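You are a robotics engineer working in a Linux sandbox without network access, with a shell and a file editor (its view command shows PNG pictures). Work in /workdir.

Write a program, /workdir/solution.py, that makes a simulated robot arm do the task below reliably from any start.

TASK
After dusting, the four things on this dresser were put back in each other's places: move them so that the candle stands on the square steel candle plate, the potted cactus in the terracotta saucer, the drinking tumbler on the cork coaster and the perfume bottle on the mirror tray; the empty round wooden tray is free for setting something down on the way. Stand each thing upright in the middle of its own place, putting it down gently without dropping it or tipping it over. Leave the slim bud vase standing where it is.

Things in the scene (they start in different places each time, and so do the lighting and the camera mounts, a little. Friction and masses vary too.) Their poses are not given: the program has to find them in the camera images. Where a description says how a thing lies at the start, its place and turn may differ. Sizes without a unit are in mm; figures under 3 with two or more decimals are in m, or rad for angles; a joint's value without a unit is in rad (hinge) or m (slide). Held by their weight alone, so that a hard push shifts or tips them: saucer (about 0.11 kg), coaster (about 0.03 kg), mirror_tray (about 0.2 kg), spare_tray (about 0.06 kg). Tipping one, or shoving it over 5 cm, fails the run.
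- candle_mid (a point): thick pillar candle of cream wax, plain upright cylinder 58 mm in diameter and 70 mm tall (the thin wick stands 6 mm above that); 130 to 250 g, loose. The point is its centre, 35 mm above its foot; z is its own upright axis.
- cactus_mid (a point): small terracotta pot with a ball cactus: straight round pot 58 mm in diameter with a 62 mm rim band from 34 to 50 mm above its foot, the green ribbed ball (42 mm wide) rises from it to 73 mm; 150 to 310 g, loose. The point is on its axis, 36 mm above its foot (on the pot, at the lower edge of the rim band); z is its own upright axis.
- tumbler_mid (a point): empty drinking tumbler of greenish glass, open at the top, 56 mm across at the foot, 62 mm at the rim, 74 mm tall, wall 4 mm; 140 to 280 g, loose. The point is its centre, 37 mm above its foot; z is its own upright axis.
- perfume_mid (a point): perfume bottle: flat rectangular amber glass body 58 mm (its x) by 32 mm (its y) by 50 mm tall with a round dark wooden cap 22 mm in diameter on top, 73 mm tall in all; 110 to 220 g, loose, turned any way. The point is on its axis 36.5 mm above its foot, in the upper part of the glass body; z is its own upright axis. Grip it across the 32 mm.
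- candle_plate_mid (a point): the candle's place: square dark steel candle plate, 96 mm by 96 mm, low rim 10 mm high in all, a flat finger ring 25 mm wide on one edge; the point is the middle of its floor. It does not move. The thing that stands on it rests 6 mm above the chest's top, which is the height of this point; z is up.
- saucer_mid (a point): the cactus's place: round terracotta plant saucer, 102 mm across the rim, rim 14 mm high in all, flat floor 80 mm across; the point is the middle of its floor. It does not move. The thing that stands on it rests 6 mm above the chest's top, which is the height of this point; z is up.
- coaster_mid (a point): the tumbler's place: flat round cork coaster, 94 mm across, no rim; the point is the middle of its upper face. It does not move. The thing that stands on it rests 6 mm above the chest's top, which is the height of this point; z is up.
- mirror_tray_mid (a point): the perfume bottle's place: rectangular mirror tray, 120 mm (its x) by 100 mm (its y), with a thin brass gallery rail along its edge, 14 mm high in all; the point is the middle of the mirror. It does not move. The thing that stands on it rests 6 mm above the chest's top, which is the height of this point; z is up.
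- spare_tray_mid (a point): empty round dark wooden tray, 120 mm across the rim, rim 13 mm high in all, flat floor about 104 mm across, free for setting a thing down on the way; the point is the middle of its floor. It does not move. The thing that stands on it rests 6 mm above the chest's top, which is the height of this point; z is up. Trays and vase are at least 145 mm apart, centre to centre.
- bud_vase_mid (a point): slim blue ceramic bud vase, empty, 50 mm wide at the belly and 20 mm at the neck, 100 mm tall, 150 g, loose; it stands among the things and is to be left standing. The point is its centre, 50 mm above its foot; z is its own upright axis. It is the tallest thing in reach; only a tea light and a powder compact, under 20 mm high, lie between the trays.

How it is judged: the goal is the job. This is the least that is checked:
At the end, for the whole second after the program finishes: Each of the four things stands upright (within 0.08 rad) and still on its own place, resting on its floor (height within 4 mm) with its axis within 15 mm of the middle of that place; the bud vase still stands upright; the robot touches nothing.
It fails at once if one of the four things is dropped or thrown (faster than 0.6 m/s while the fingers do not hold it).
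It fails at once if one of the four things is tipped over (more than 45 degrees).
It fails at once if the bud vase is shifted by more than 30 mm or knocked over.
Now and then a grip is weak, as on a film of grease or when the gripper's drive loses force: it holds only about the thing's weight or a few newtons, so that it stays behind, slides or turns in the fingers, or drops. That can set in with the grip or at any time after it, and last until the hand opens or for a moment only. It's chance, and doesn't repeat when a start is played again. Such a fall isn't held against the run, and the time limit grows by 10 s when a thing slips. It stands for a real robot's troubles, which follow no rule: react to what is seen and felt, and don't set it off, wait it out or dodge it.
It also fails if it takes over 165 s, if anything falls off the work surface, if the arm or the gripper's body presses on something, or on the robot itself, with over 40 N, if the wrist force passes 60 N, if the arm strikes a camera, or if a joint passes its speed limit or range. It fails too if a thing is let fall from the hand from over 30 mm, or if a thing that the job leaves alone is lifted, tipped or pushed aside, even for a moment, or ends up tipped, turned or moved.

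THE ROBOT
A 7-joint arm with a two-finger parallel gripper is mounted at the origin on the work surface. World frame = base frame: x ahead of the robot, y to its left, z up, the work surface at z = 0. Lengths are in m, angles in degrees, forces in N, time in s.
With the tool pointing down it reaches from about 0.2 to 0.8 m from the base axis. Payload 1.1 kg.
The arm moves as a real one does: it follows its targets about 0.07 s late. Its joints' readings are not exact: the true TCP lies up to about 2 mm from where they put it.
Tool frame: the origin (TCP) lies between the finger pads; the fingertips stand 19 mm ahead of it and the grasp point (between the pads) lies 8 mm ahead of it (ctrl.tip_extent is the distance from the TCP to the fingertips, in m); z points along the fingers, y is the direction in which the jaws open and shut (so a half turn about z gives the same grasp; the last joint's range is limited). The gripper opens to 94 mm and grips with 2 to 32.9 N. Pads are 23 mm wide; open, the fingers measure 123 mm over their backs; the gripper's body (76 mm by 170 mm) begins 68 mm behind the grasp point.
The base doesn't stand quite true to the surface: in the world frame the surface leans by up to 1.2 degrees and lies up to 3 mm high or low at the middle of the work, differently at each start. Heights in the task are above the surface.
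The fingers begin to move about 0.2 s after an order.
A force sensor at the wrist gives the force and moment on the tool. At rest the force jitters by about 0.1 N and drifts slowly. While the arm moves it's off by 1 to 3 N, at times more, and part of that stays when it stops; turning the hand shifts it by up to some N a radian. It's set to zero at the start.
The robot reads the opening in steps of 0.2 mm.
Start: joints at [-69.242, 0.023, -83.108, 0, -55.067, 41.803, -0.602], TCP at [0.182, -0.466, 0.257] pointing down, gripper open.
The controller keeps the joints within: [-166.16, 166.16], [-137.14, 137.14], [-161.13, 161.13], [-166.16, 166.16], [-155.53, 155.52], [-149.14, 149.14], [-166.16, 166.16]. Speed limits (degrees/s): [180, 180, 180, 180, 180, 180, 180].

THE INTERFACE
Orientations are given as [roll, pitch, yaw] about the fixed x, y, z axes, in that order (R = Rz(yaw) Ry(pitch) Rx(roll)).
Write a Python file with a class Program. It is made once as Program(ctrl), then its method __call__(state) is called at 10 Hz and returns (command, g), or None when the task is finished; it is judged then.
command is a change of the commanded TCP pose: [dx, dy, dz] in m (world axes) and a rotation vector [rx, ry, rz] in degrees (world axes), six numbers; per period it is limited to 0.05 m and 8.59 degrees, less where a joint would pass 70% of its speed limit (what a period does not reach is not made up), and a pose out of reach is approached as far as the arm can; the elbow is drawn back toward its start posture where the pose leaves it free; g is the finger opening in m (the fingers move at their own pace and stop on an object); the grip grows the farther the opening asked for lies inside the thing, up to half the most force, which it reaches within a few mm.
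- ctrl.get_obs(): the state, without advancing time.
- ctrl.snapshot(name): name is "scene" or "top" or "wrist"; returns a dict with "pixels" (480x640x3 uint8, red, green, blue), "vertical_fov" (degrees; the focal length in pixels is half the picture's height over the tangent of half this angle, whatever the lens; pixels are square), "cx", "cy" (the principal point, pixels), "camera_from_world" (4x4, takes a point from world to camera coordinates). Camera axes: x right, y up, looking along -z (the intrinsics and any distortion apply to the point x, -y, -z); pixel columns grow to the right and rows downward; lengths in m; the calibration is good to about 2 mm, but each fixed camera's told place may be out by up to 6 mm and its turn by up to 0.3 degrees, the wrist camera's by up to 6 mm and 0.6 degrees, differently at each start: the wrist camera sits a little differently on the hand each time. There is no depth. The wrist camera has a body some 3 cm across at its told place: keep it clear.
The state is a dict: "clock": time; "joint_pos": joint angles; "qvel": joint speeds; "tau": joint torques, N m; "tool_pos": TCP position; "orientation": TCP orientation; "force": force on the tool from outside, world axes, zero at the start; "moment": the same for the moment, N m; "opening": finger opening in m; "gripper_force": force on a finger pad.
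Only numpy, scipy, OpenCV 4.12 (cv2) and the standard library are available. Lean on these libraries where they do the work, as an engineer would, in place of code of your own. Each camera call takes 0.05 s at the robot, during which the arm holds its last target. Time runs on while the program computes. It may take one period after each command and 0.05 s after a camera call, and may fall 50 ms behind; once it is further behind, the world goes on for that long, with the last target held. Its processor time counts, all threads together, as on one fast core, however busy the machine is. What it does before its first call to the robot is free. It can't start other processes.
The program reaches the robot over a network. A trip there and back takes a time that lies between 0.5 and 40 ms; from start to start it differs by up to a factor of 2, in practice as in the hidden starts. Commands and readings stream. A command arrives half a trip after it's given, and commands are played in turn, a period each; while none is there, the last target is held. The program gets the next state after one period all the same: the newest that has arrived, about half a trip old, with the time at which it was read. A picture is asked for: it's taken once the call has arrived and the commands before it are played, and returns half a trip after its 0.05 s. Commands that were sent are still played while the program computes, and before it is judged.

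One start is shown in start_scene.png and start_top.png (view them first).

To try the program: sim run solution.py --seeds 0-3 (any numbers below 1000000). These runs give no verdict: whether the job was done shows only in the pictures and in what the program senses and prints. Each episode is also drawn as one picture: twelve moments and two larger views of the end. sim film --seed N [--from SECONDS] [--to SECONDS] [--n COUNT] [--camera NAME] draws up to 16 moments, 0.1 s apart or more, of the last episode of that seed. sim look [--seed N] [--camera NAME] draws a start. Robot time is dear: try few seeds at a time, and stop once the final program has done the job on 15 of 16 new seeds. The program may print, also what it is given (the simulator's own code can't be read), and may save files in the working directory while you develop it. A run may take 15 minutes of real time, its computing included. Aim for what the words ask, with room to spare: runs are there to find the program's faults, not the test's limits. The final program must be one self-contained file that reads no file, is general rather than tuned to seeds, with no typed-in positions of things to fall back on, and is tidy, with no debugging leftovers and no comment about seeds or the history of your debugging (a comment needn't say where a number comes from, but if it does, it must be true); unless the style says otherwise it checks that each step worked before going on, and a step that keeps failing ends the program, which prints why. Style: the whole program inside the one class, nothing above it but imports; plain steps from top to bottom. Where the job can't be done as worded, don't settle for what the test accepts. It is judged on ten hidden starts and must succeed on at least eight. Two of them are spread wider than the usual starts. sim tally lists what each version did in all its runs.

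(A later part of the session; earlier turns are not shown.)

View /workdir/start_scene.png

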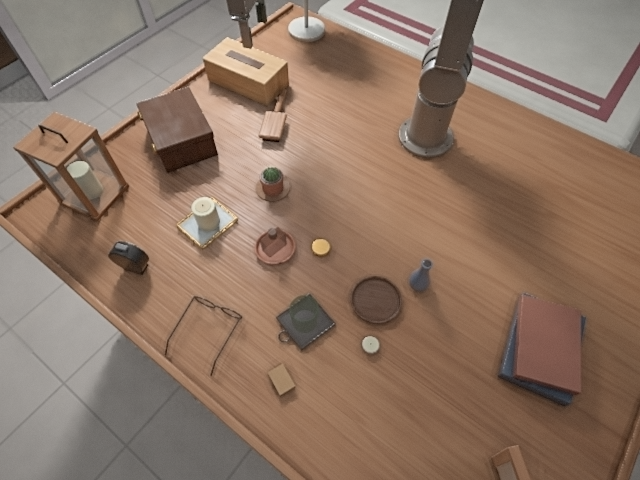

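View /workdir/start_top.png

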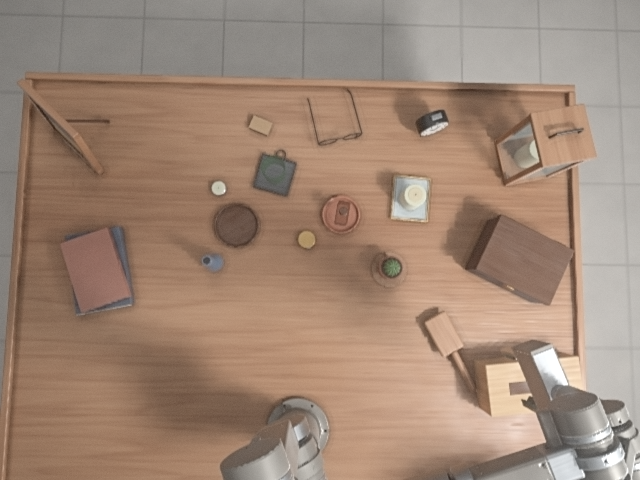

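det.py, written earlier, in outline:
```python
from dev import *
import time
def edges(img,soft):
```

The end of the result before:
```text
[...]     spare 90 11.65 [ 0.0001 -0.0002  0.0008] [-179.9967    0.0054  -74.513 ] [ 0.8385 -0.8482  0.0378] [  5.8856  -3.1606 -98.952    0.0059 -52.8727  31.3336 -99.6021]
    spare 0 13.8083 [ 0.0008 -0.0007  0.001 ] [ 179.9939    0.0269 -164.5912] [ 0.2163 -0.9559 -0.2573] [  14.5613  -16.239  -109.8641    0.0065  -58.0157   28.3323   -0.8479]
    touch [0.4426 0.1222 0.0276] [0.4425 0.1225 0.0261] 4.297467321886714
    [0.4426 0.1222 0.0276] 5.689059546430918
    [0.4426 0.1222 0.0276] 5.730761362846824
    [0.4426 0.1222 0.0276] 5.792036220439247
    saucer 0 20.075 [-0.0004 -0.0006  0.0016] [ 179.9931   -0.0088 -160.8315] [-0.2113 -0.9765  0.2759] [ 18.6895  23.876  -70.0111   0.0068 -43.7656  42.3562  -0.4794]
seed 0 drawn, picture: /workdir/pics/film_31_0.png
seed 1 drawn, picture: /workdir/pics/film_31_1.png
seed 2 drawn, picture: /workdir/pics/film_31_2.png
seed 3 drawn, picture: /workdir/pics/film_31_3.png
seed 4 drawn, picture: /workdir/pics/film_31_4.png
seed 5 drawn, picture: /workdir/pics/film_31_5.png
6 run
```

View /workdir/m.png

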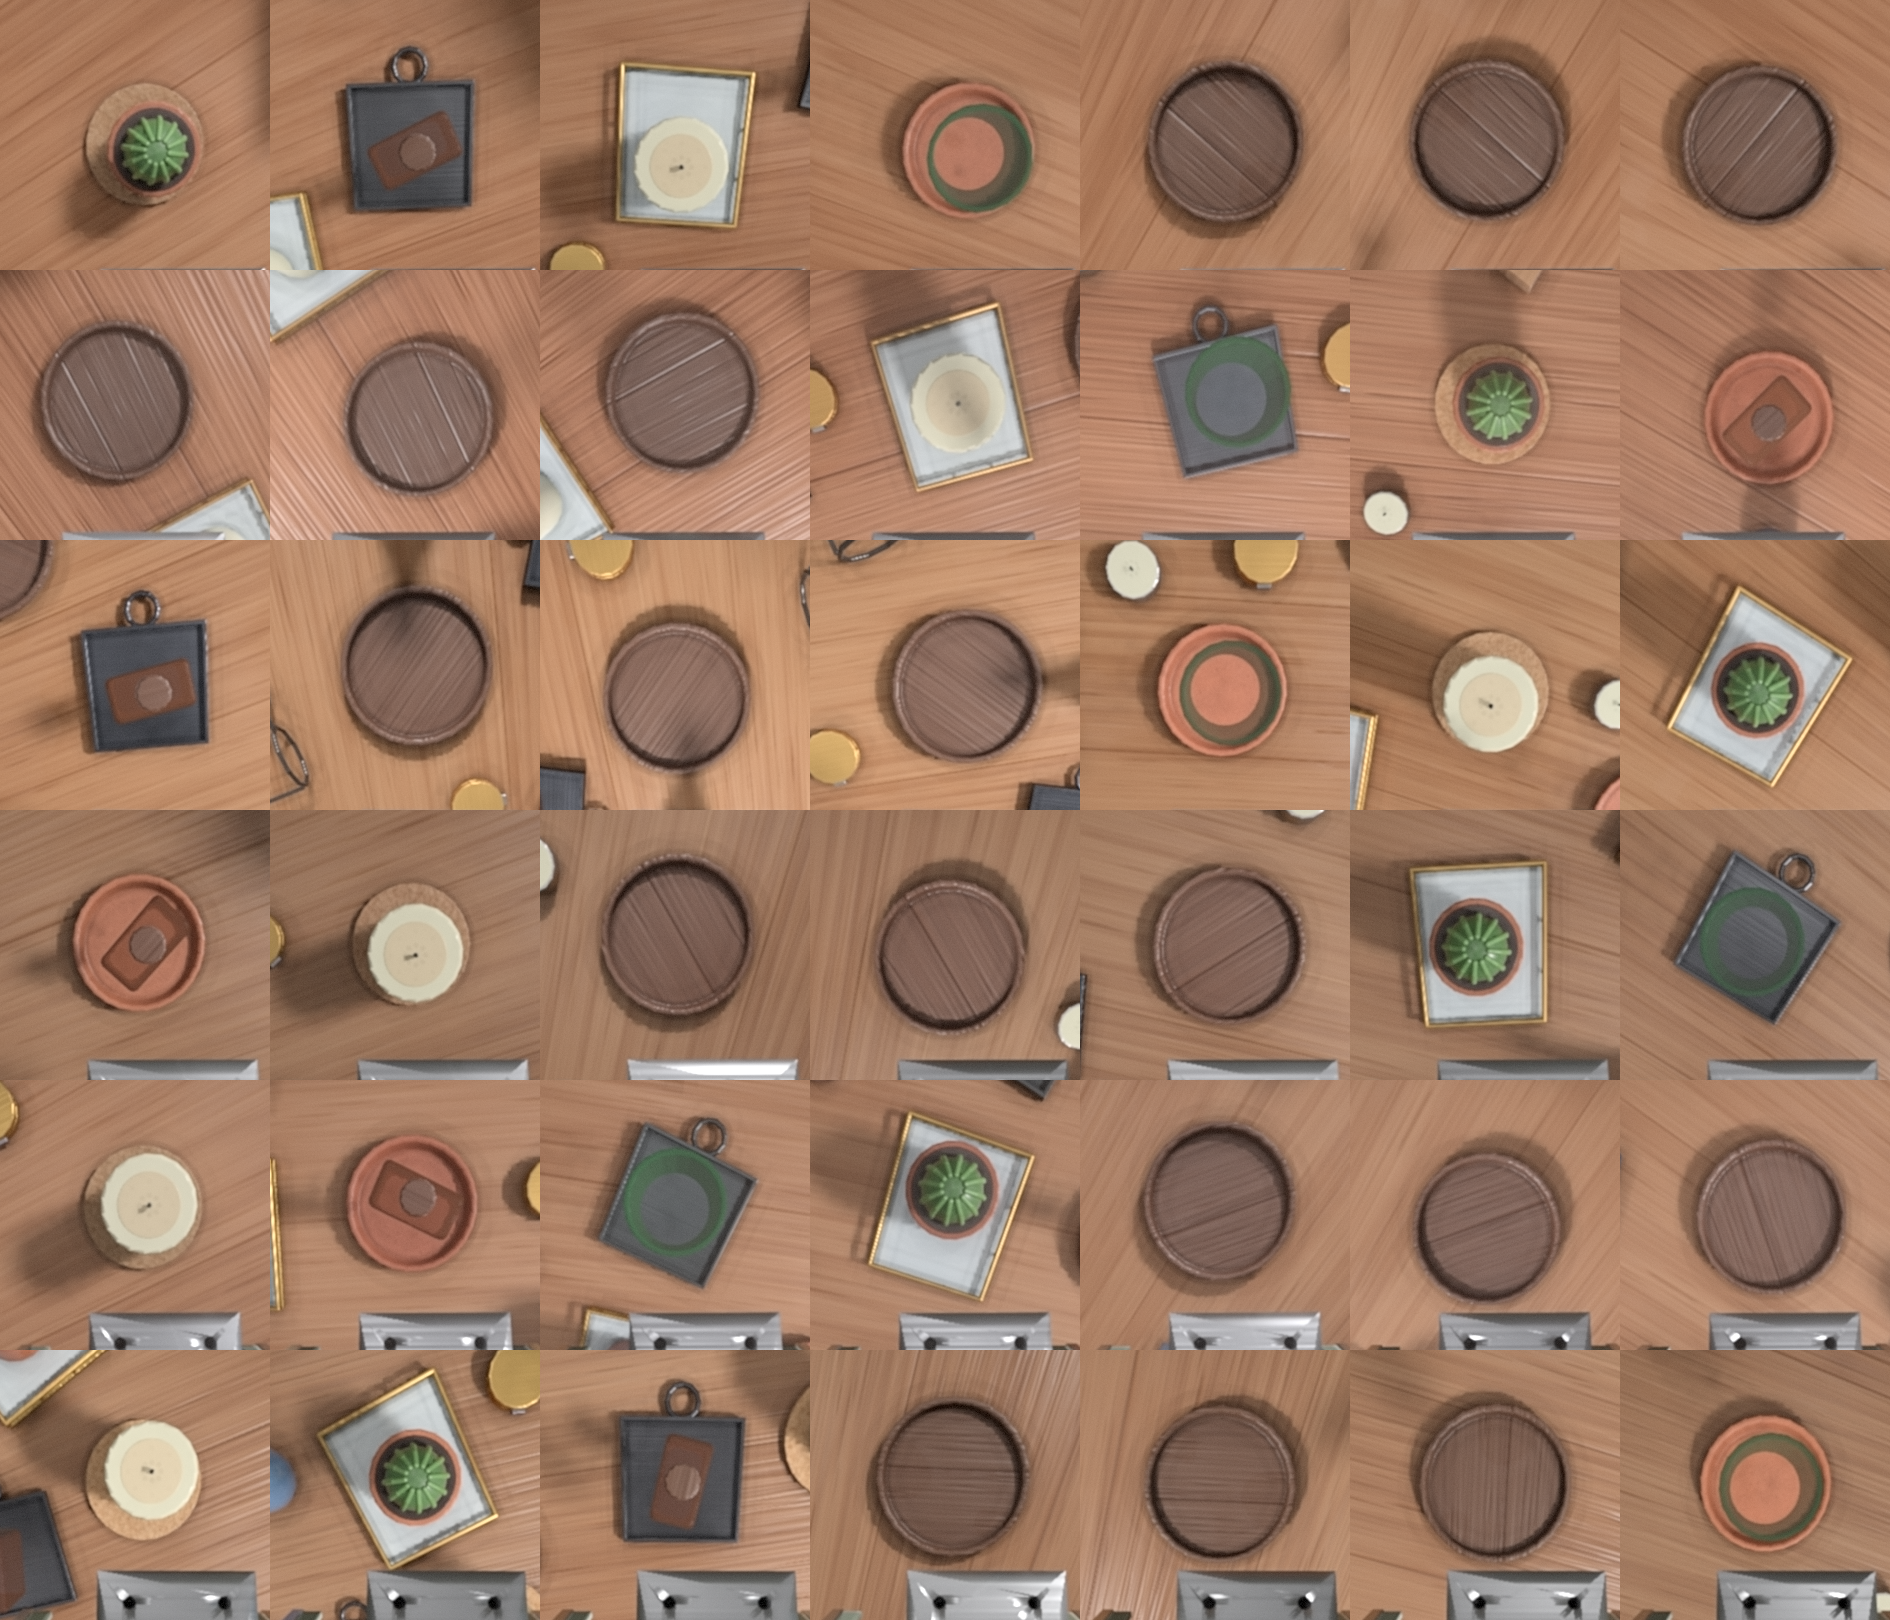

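```bash
cd /workdir; cat > t2.py <<'E'
from det import *
W=lambda i:pickle.load(open(f'data/w{i:03d}.pkl','rb'))
ims=[]
for i in (0,3,4):
  r1=[];r2=[]
  for d in W(i)[2:]:
    if d['turn']==90: continue
    x,y=d['xy']
    img=rect(d,0.01,0.0005,(x-.0799,x+.08),(y-.0799,y+.08))
    L=cv2.GaussianBlur(np.log(img.astype(np.float32)+8),(0,0),1.2)
    C=np.dstack([L.mean(2),3*(L[...,0]-L[...,1]),5*(L[...,1]-L[...,2])])
    g=np.hypot(cv2.Sobel(C,-1,1,0,scale=1/8),cv2.Sobel(C,-1,0,1,scale=1/8))
    r1.append(img);r2.append(np.clip(g*3500,0,255).astype(np.uint8))
  ims+=r1+r2
sheet(ims,6)
E
python3 t2.py
```

View /workdir/m.png

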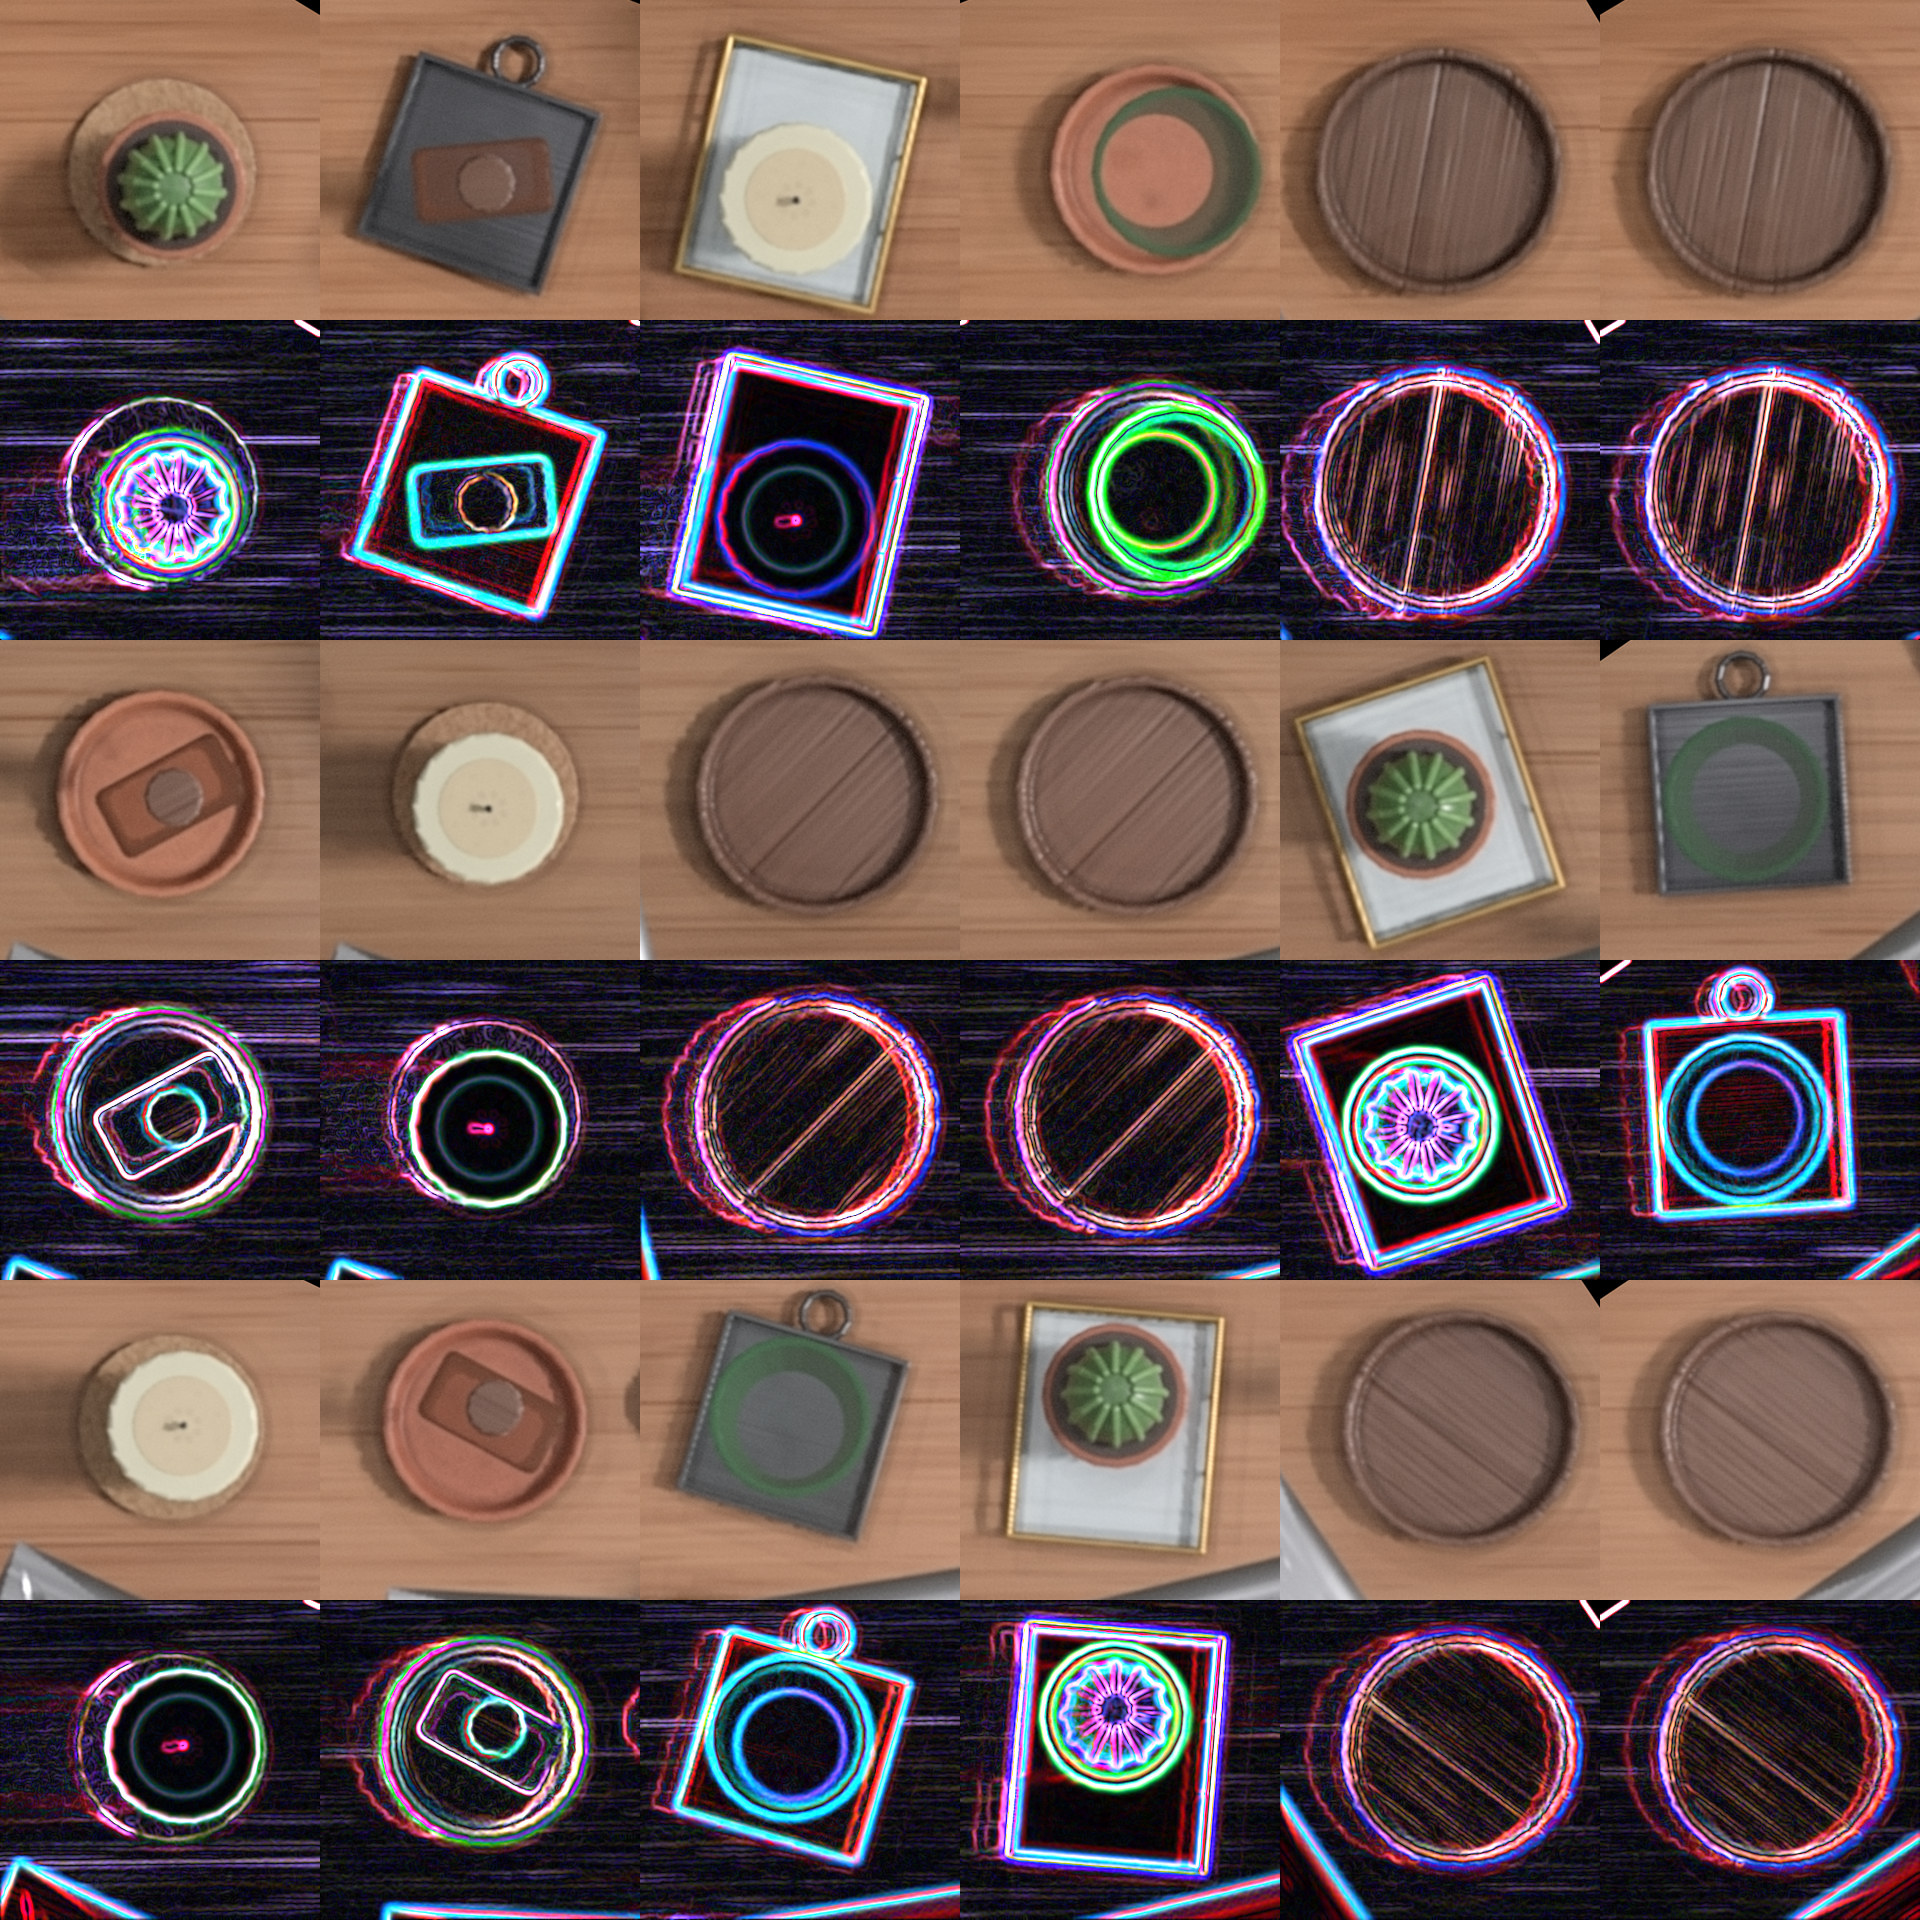

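```bash
cd /workdir; cat > t3.py <<'E'
from det import *
from scipy.spatial.transform import Rotation as Ro
from scipy.optimize import least_squares
import itertools,sys
np.set_printoptions(precision=2,suppress=True,linewidth=150)
W=lambda i:pickle.load(open(f'data/w{i:03d}.pkl','rb'))
def pose(d,q):
    M=np.eye(4);M[:3,:3]=Ro.from_rotvec(q[3:6]).as_matrix();M[:3,3]=q[:3]
    return M@d['camera_from_world']
def H(d,q):  # surface xy -> pixel
    f=240/np.tan(np.radians(d['vertical_fov'])/2)
    K=np.array([[f,0,-d['cx']],[0,-f,-d['cy']],[0,0,-1]])
    return K@pose(d,q)[:3]@np.array([[1,0,0],[0,1,0],[q[7],q[8],q[6]-0.53*q[7]],[0,0,1]])
pt=lambda Hm,p:cv2.perspectiveTransform(np.asarray(p,float).reshape(-1,1,2),Hm).reshape(-1,2)
G=np.array([[0.001,0,0.2],[0,0.001,-0.55],[0,0,1]]);size=(650,1100)
def calib(V,trays,iters=2,rows=225):
  q=np.zeros(9);sig=np.array([.003,.003,.003,.006,.006,.006,.002,.012,.012])
  for it in range(iters):
    I=[];M=[]
    for d in V:
        L=np.log(cv2.cvtColor(d['pixels'],cv2.COLOR_RGB2GRAY).astype(np.float32)+8)
        L=cv2.GaussianBlur(L,(0,0),0.8)-cv2.GaussianBlur(L,(0,0),5)
        L=(128+120*np.tanh(L*20)).astype(np.uint8)
        I.append(cv2.warpPerspective(L,H(d,q)@G,size,flags=cv2.INTER_LINEAR|cv2.WARP_INVERSE_MAP,borderValue=128))
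        m=np.zeros((480,640),np.uint8);m[12:rows,12:-12]=1
        m=cv2.warpPerspective(m,H(d,q)@G,size,flags=cv2.WARP_INVERSE_MAP)
        for t in trays: cv2.circle(m,pt(np.linalg.inv(G),t)[0].astype(int),80,0,-1)
        M.append(m)
    obs=[]
    for a,b in itertools.combinations(range(len(V)),2):
        m=M[a]&M[b]
        p=np.argwhere(m[::12,::12])[:,::-1].astype(np.float32)*12
        if len(p)<8: continue
        x,y,w,h=cv2.boundingRect(m);x=max(x-30,0);y=max(y-30,0);A=I[a][y:y+h+60,x:x+w+60];B=I[b][y:y+h+60,x:x+w+60];o=np.float32([x,y])
        r,ok,e=cv2.calcOpticalFlowPyrLK(A,B,p-o,None,winSize=(25,25),maxLevel=2 if it==0 else 0)
        r=r+o
        k=(ok.ravel()>0)&(np.linalg.norm(r-p,axis=1)<20)
        obs.append((a,b,pt(H(V[a],q)@G,p[k]),pt(H(V[b],q)@G,r[k]))) if k.any() else 0
    def res(u):
        Hi=[np.linalg.inv(H(d,u*sig)) for d in V]
        return np.concatenate([((pt(Hi[a],p)-pt(Hi[b],r))/[.0005,.0015]).ravel() for a,b,p,r in obs]+[u])
    s=least_squares(res,q/sig,loss='cauchy',max_nfev=20);q=s.x*sig
    r=s.fun[:-9].reshape(-1,2)*[.5,1.5]
    print('  ',len(obs),len(r),np.median(abs(r),0),(abs(r)<[.5,1.5]).all(1).mean().round(2),q[:3]*1e3,np.degrees(q[3:6]),round(q[6]*1e3,1),np.degrees(q[7:]))
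  return q
if __name__=='__main__':
 for i in range(6):
  L=W(i);V=L[2:];t=time.time()
  q=calib(V,[d['xy'] for d in V],3)
  T=L[0]['touch']
  print(i,'touch',round((T[2]-0.025)*1e3,1),'pred',round(1e3*(q[6]+q[7]*(T[0]-.53)+q[8]*T[1]),1),time.time()-t)
E
python3 t3.py
```

```text
   9 742 [0.19 1.37] 0.53 [ 3.09 -3.11 -0.78] [-0.02  0.45  0.39] 5.8 [-0.15  0.72]
   9 729 [0.2  1.07] 0.62 [ 3.08 -2.82 -0.46] [-0.09  0.45  0.39] 5.3 [0.04 0.69]
   9 734 [0.2  1.07] 0.62 [ 3.08 -2.67 -0.5 ] [-0.11  0.45  0.39] 5.3 [0.05 0.69]
0 touch 6.7 pred 8.5 0.21848702430725098
   11 618 [0.12 2.06] 0.4 [-5.34 -3.65  0.9 ] [ 0.13 -0.18  0.23] 0.5 [-1.47 -0.15]
   11 847 [0.18 1.27] 0.49 [-4.24 -2.92  0.7 ] [-0.02  0.01  0.35] 0.3 [-1.16 -0.21]
   11 849 [0.18 1.28] 0.5 [-4.23 -2.89  0.63] [-0.02  0.01  0.35] 0.3 [-1.1 -0.2]
1 touch 0.8 pred 1.9 0.200545072555542
   16 1064 [0.2  2.22] 0.36 [ 0.34 -4.95 -0.71] [ 0.15 -0.23 -0.25] -0.3 [0.08 0.83]
   16 1076 [0.2  1.71] 0.41 [ 0.21 -5.06 -0.75] [ 0.17 -0.26 -0.25] -0.4 [0.04 0.85]
   16 1077 [0.2 1.7] 0.41 [ 0.22 -5.07 -0.73] [ 0.18 -0.25 -0.25] -0.4 [0.04 0.85]
2 touch -0.7 pred -1.9 0.1977071762084961
   11 674 [0.17 1.72] 0.41 [ 0.47 -0.22  2.62] [-0.07  0.2   0.13] 0.8 [0.93 0.08]
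   10 664 [0.17 1.38] 0.5 [ 0.38 -0.01  2.16] [-0.09  0.19  0.13] 0.8 [1.08 0.26]
   10 668 [0.17 1.44] 0.49 [0.37 0.02 2.01] [-0.08  0.18  0.13] 0.7 [1.12 0.31]
3 touch -1.3 pred 0.2 0.1733994483947754
   14 940 [0.21 2.76] 0.32 [ 0.28  2.2  -0.78] [-0.19  0.06  0.39] -0.6 [-0.19 -0.27]
   14 1035 [0.2  1.79] 0.42 [ 0.24  1.97 -0.96] [-0.13  0.05  0.4 ] -0.7 [-0.18 -0.29]
   14 1039 [0.2  1.81] 0.42 [ 0.24  1.96 -0.99] [-0.13  0.05  0.4 ] -0.7 [-0.15 -0.3 ]
4 touch 1.8 pred -2.6 0.18727946281433105
   13 890 [0.22 2.12] 0.33 [1.15 3.26 1.15] [ 0.18 -0.05 -0.18] -0.7 [-0.66  1.15]
   13 939 [0.23 1.75] 0.38 [1.2  3.31 1.42] [ 0.15 -0.04 -0.18] -0.7 [-0.75  1.2 ]
   13 937 [0.24 1.8 ] 0.37 [1.18 3.29 1.42] [ 0.15 -0.04 -0.18] -0.7 [-0.76  1.2 ]
5 touch 2.6 pred 3.0 0.2120652198791504
```

```bash
cd /workdir; cat > t4.py <<'E'
from det import *
W=lambda i:pickle.load(open(f'data/w{i:03d}.pkl','rb'))
def lab(img):
    L=np.log(img.astype(np.float32)+8);return np.dstack([L.mean(2),L[...,0]-L[...,1],L[...,1]-L[...,2]])
truth=[dict(coaster='cactus',plate='perfume',mirror='candle',saucer='tumbler'),dict(mirror='candle',plate='tumbler',coaster='cactus',saucer='perfume'),dict(plate='perfume',saucer='tumbler',coaster='candle',mirror='cactus'),dict(saucer='perfume',coaster='candle',mirror='cactus',plate='tumbler'),dict(saucer='perfume',coaster='candle',mirror='cactus',plate='tumbler'),dict(plate='perfume',saucer='tumbler',coaster='candle',mirror='cactus')]
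out={}
for i in range(6):
  for d in W(i)[2:]:
    if d['turn']: continue
    tab=np.median(lab(d['pixels'][:220]).reshape(-1,3),0);x,y=d['xy']
    for name in [d['tray'],truth[i].get(d['tray'])]:
      if not name: continue
      l,w,z=SH[name];img=rect(d,z,0.001,(x-.0999,x+.1),(y-.0999,y+.1));A,B=edges(img,0.03)
      yaws=[0] if w is None else np.radians(np.arange(0,90 if l==w else 180,5))
      sc=np.array([cv2.filter2D(A,-1,k[0])+cv2.filter2D(B,-1,k[1]) for k in (kern(l,w,y,.001) for y in yaws)])[:,80:121,80:121]
      j,r,c=np.unravel_index(sc.argmax(),sc.shape);D=kern(l,w,yaws[j],.001)[2];n=len(D)//2;r+=80;c+=80
      lo,hi=dict(candle=(.002,.029),cactus=(.013,.031),tumbler=(.001,.005),perfume=(.001,.005),mirror=(.005,.015)).get(name,(.002,.012))
      p=np.median(lab(img)[r-n:r+n+1,c-n:c+n+1][(D<-lo)&(D>-hi)],0)-tab
      out.setdefault(name,[]).append((d['tray'],round(sc.max(),2),np.round(p,2),r-100,c-100))
for k,v in out.items():
  print(k)
  for u in v: print('   ',*u)
for i in range(0,24,2):
  img=rect(S(i)['top'],.03,.0025);L=lab(img);L=cv2.blur(L-np.median(L.reshape(-1,3),0),(11,11));r,c=np.unravel_index(L[...,2].argmin(),L.shape[:2]);print(np.round(L[r,c],2),r,c)
E
python3 t4.py
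```

```text
coaster
    coaster 0.83 [ 0.02 -0.07 -0.04] 6 1
    coaster 0.75 [ 0.12 -0.05  0.02] -3 3
    coaster 0.94 [ 0.17 -0.07 -0.05] 11 4
    coaster 0.86 [ 0.16 -0.03 -0.01] -3 3
    coaster 0.81 [ 0.08 -0.08 -0.  ] -6 6
    coaster 0.84 [ 0.28 -0.06  0.01] -6 5
cactus
    coaster 0.78 [-0.13 -0.53  0.12] 9 3
    coaster 0.83 [-0.09 -0.46  0.13] -3 5
    mirror 0.98 [-0.15 -0.52  0.12] 7 2
    mirror 0.98 [-0.14 -0.49  0.16] 2 -9
    mirror 0.97 [-0.16 -0.47  0.14] -18 -3
    mirror 0.96 [-0.17 -0.48  0.15] -6 4
plate
    plate 0.92 [-0.45 -0.3  -0.29] 7 -1
    plate 0.89 [-0.22 -0.29 -0.24] -5 6
    plate 0.89 [-0.58 -0.3  -0.33] 10 2
    plate 0.91 [-0.36 -0.26 -0.24] -3 -6
    plate 0.88 [-0.37 -0.27 -0.2 ] -7 -4
    plate 0.88 [-0.5  -0.25 -0.26] -7 2
perfume
    plate 0.89 [-0.42  0.02 -0.1 ] 8 0
    saucer 0.73 [-0.28  0.08  0.02] 6 6
    plate 0.88 [-0.46  0.07 -0.07] 10 3
    saucer 0.78 [-0.4   0.19  0.04] -2 3
    saucer 0.77 [-0.48  0.17  0.02] -11 4
    plate 0.87 [-0.43  0.06 -0.07] -6 1
mirror
    mirror 0.88 [ 0.32 -0.32 -0.24] 5 2
    mirror 0.86 [ 0.45 -0.31 -0.21] -5 5
    mirror 0.94 [ 0.4  -0.31 -0.26] 10 4
    mirror 0.88 [ 0.37 -0.27 -0.22] 2 -4
    mirror 0.9 [ 0.28 -0.28 -0.21] -6 -2
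    mirror 0.84 [ 0.2  -0.27 -0.22] -9 3
candle
    mirror 0.89 [ 0.45 -0.25 -0.11] 14 -3
    mirror 0.86 [ 0.44 -0.25 -0.09] -3 4
    coaster 0.97 [ 0.42 -0.23 -0.14] 15 4
    coaster 0.96 [ 0.49 -0.21 -0.08] 2 2
    coaster 0.96 [ 0.42 -0.23 -0.09] -6 8
    coaster 0.92 [ 0.49 -0.22 -0.1 ] -8 9
saucer
    saucer 0.91 [-0.2   0.06 -0.05] 4 18
    saucer 0.81 [-0.12  0.12 -0.01] 4 9
    saucer 0.92 [-0.01  0.12 -0.02] 10 3
    saucer 0.9 [-0.06  0.17  0.02] -3 0
    saucer 0.86 [-0.21  0.18 -0.02] -9 1
    saucer 0.91 [0.   0.13 0.02] -4 4
tumbler
    saucer 0.99 [-0.36 -0.35 -0.02] 5 19
    plate 0.96 [-0.28 -0.47 -0.04] -10 8
    saucer 0.98 [-0.37 -0.21  0.01] 8 5
    plate 0.97 [-0.37 -0.46 -0.03] 0 -7
    plate 0.97 [-0.36 -0.52  0.02] -9 -5
    saucer 0.99 [-0.32 -0.24  0.04] -2 5
spare
    spare 0.85 [-0.45 -0.04 -0.11] 5 5
    spare 0.81 [-0.24 -0.09 -0.11] -7 8
    spare 0.82 [-0.4  -0.02 -0.12] 10 13
    spare 0.79 [-0.29  0.02 -0.08] -3 9
    spare 0.75 [-0.38 -0.02 -0.08] -5 6
    spare 0.78 [-0.33 -0.01 -0.08] -10 -4
[-0.07 -0.3  -0.29] 147 175
[-0.26 -0.24 -0.29] 69 283
[-0.23 -0.18 -0.23] 55 279
[-0.13 -0.18 -0.24] 53 199
[-0.17 -0.23 -0.26] 67 193
[-0.16 -0.2  -0.25] 133 202
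[ 0.13 -0.37 -0.34] 71 72
[-0.11 -0.27 -0.27] 142 194
[-0.27 -0.24 -0.27] 151 270
[-0.41 -0.25 -0.27] 146 181
[-0.21 -0.19 -0.21] 155 0
[-0.05 -0.3  -0.28] 149 88
```

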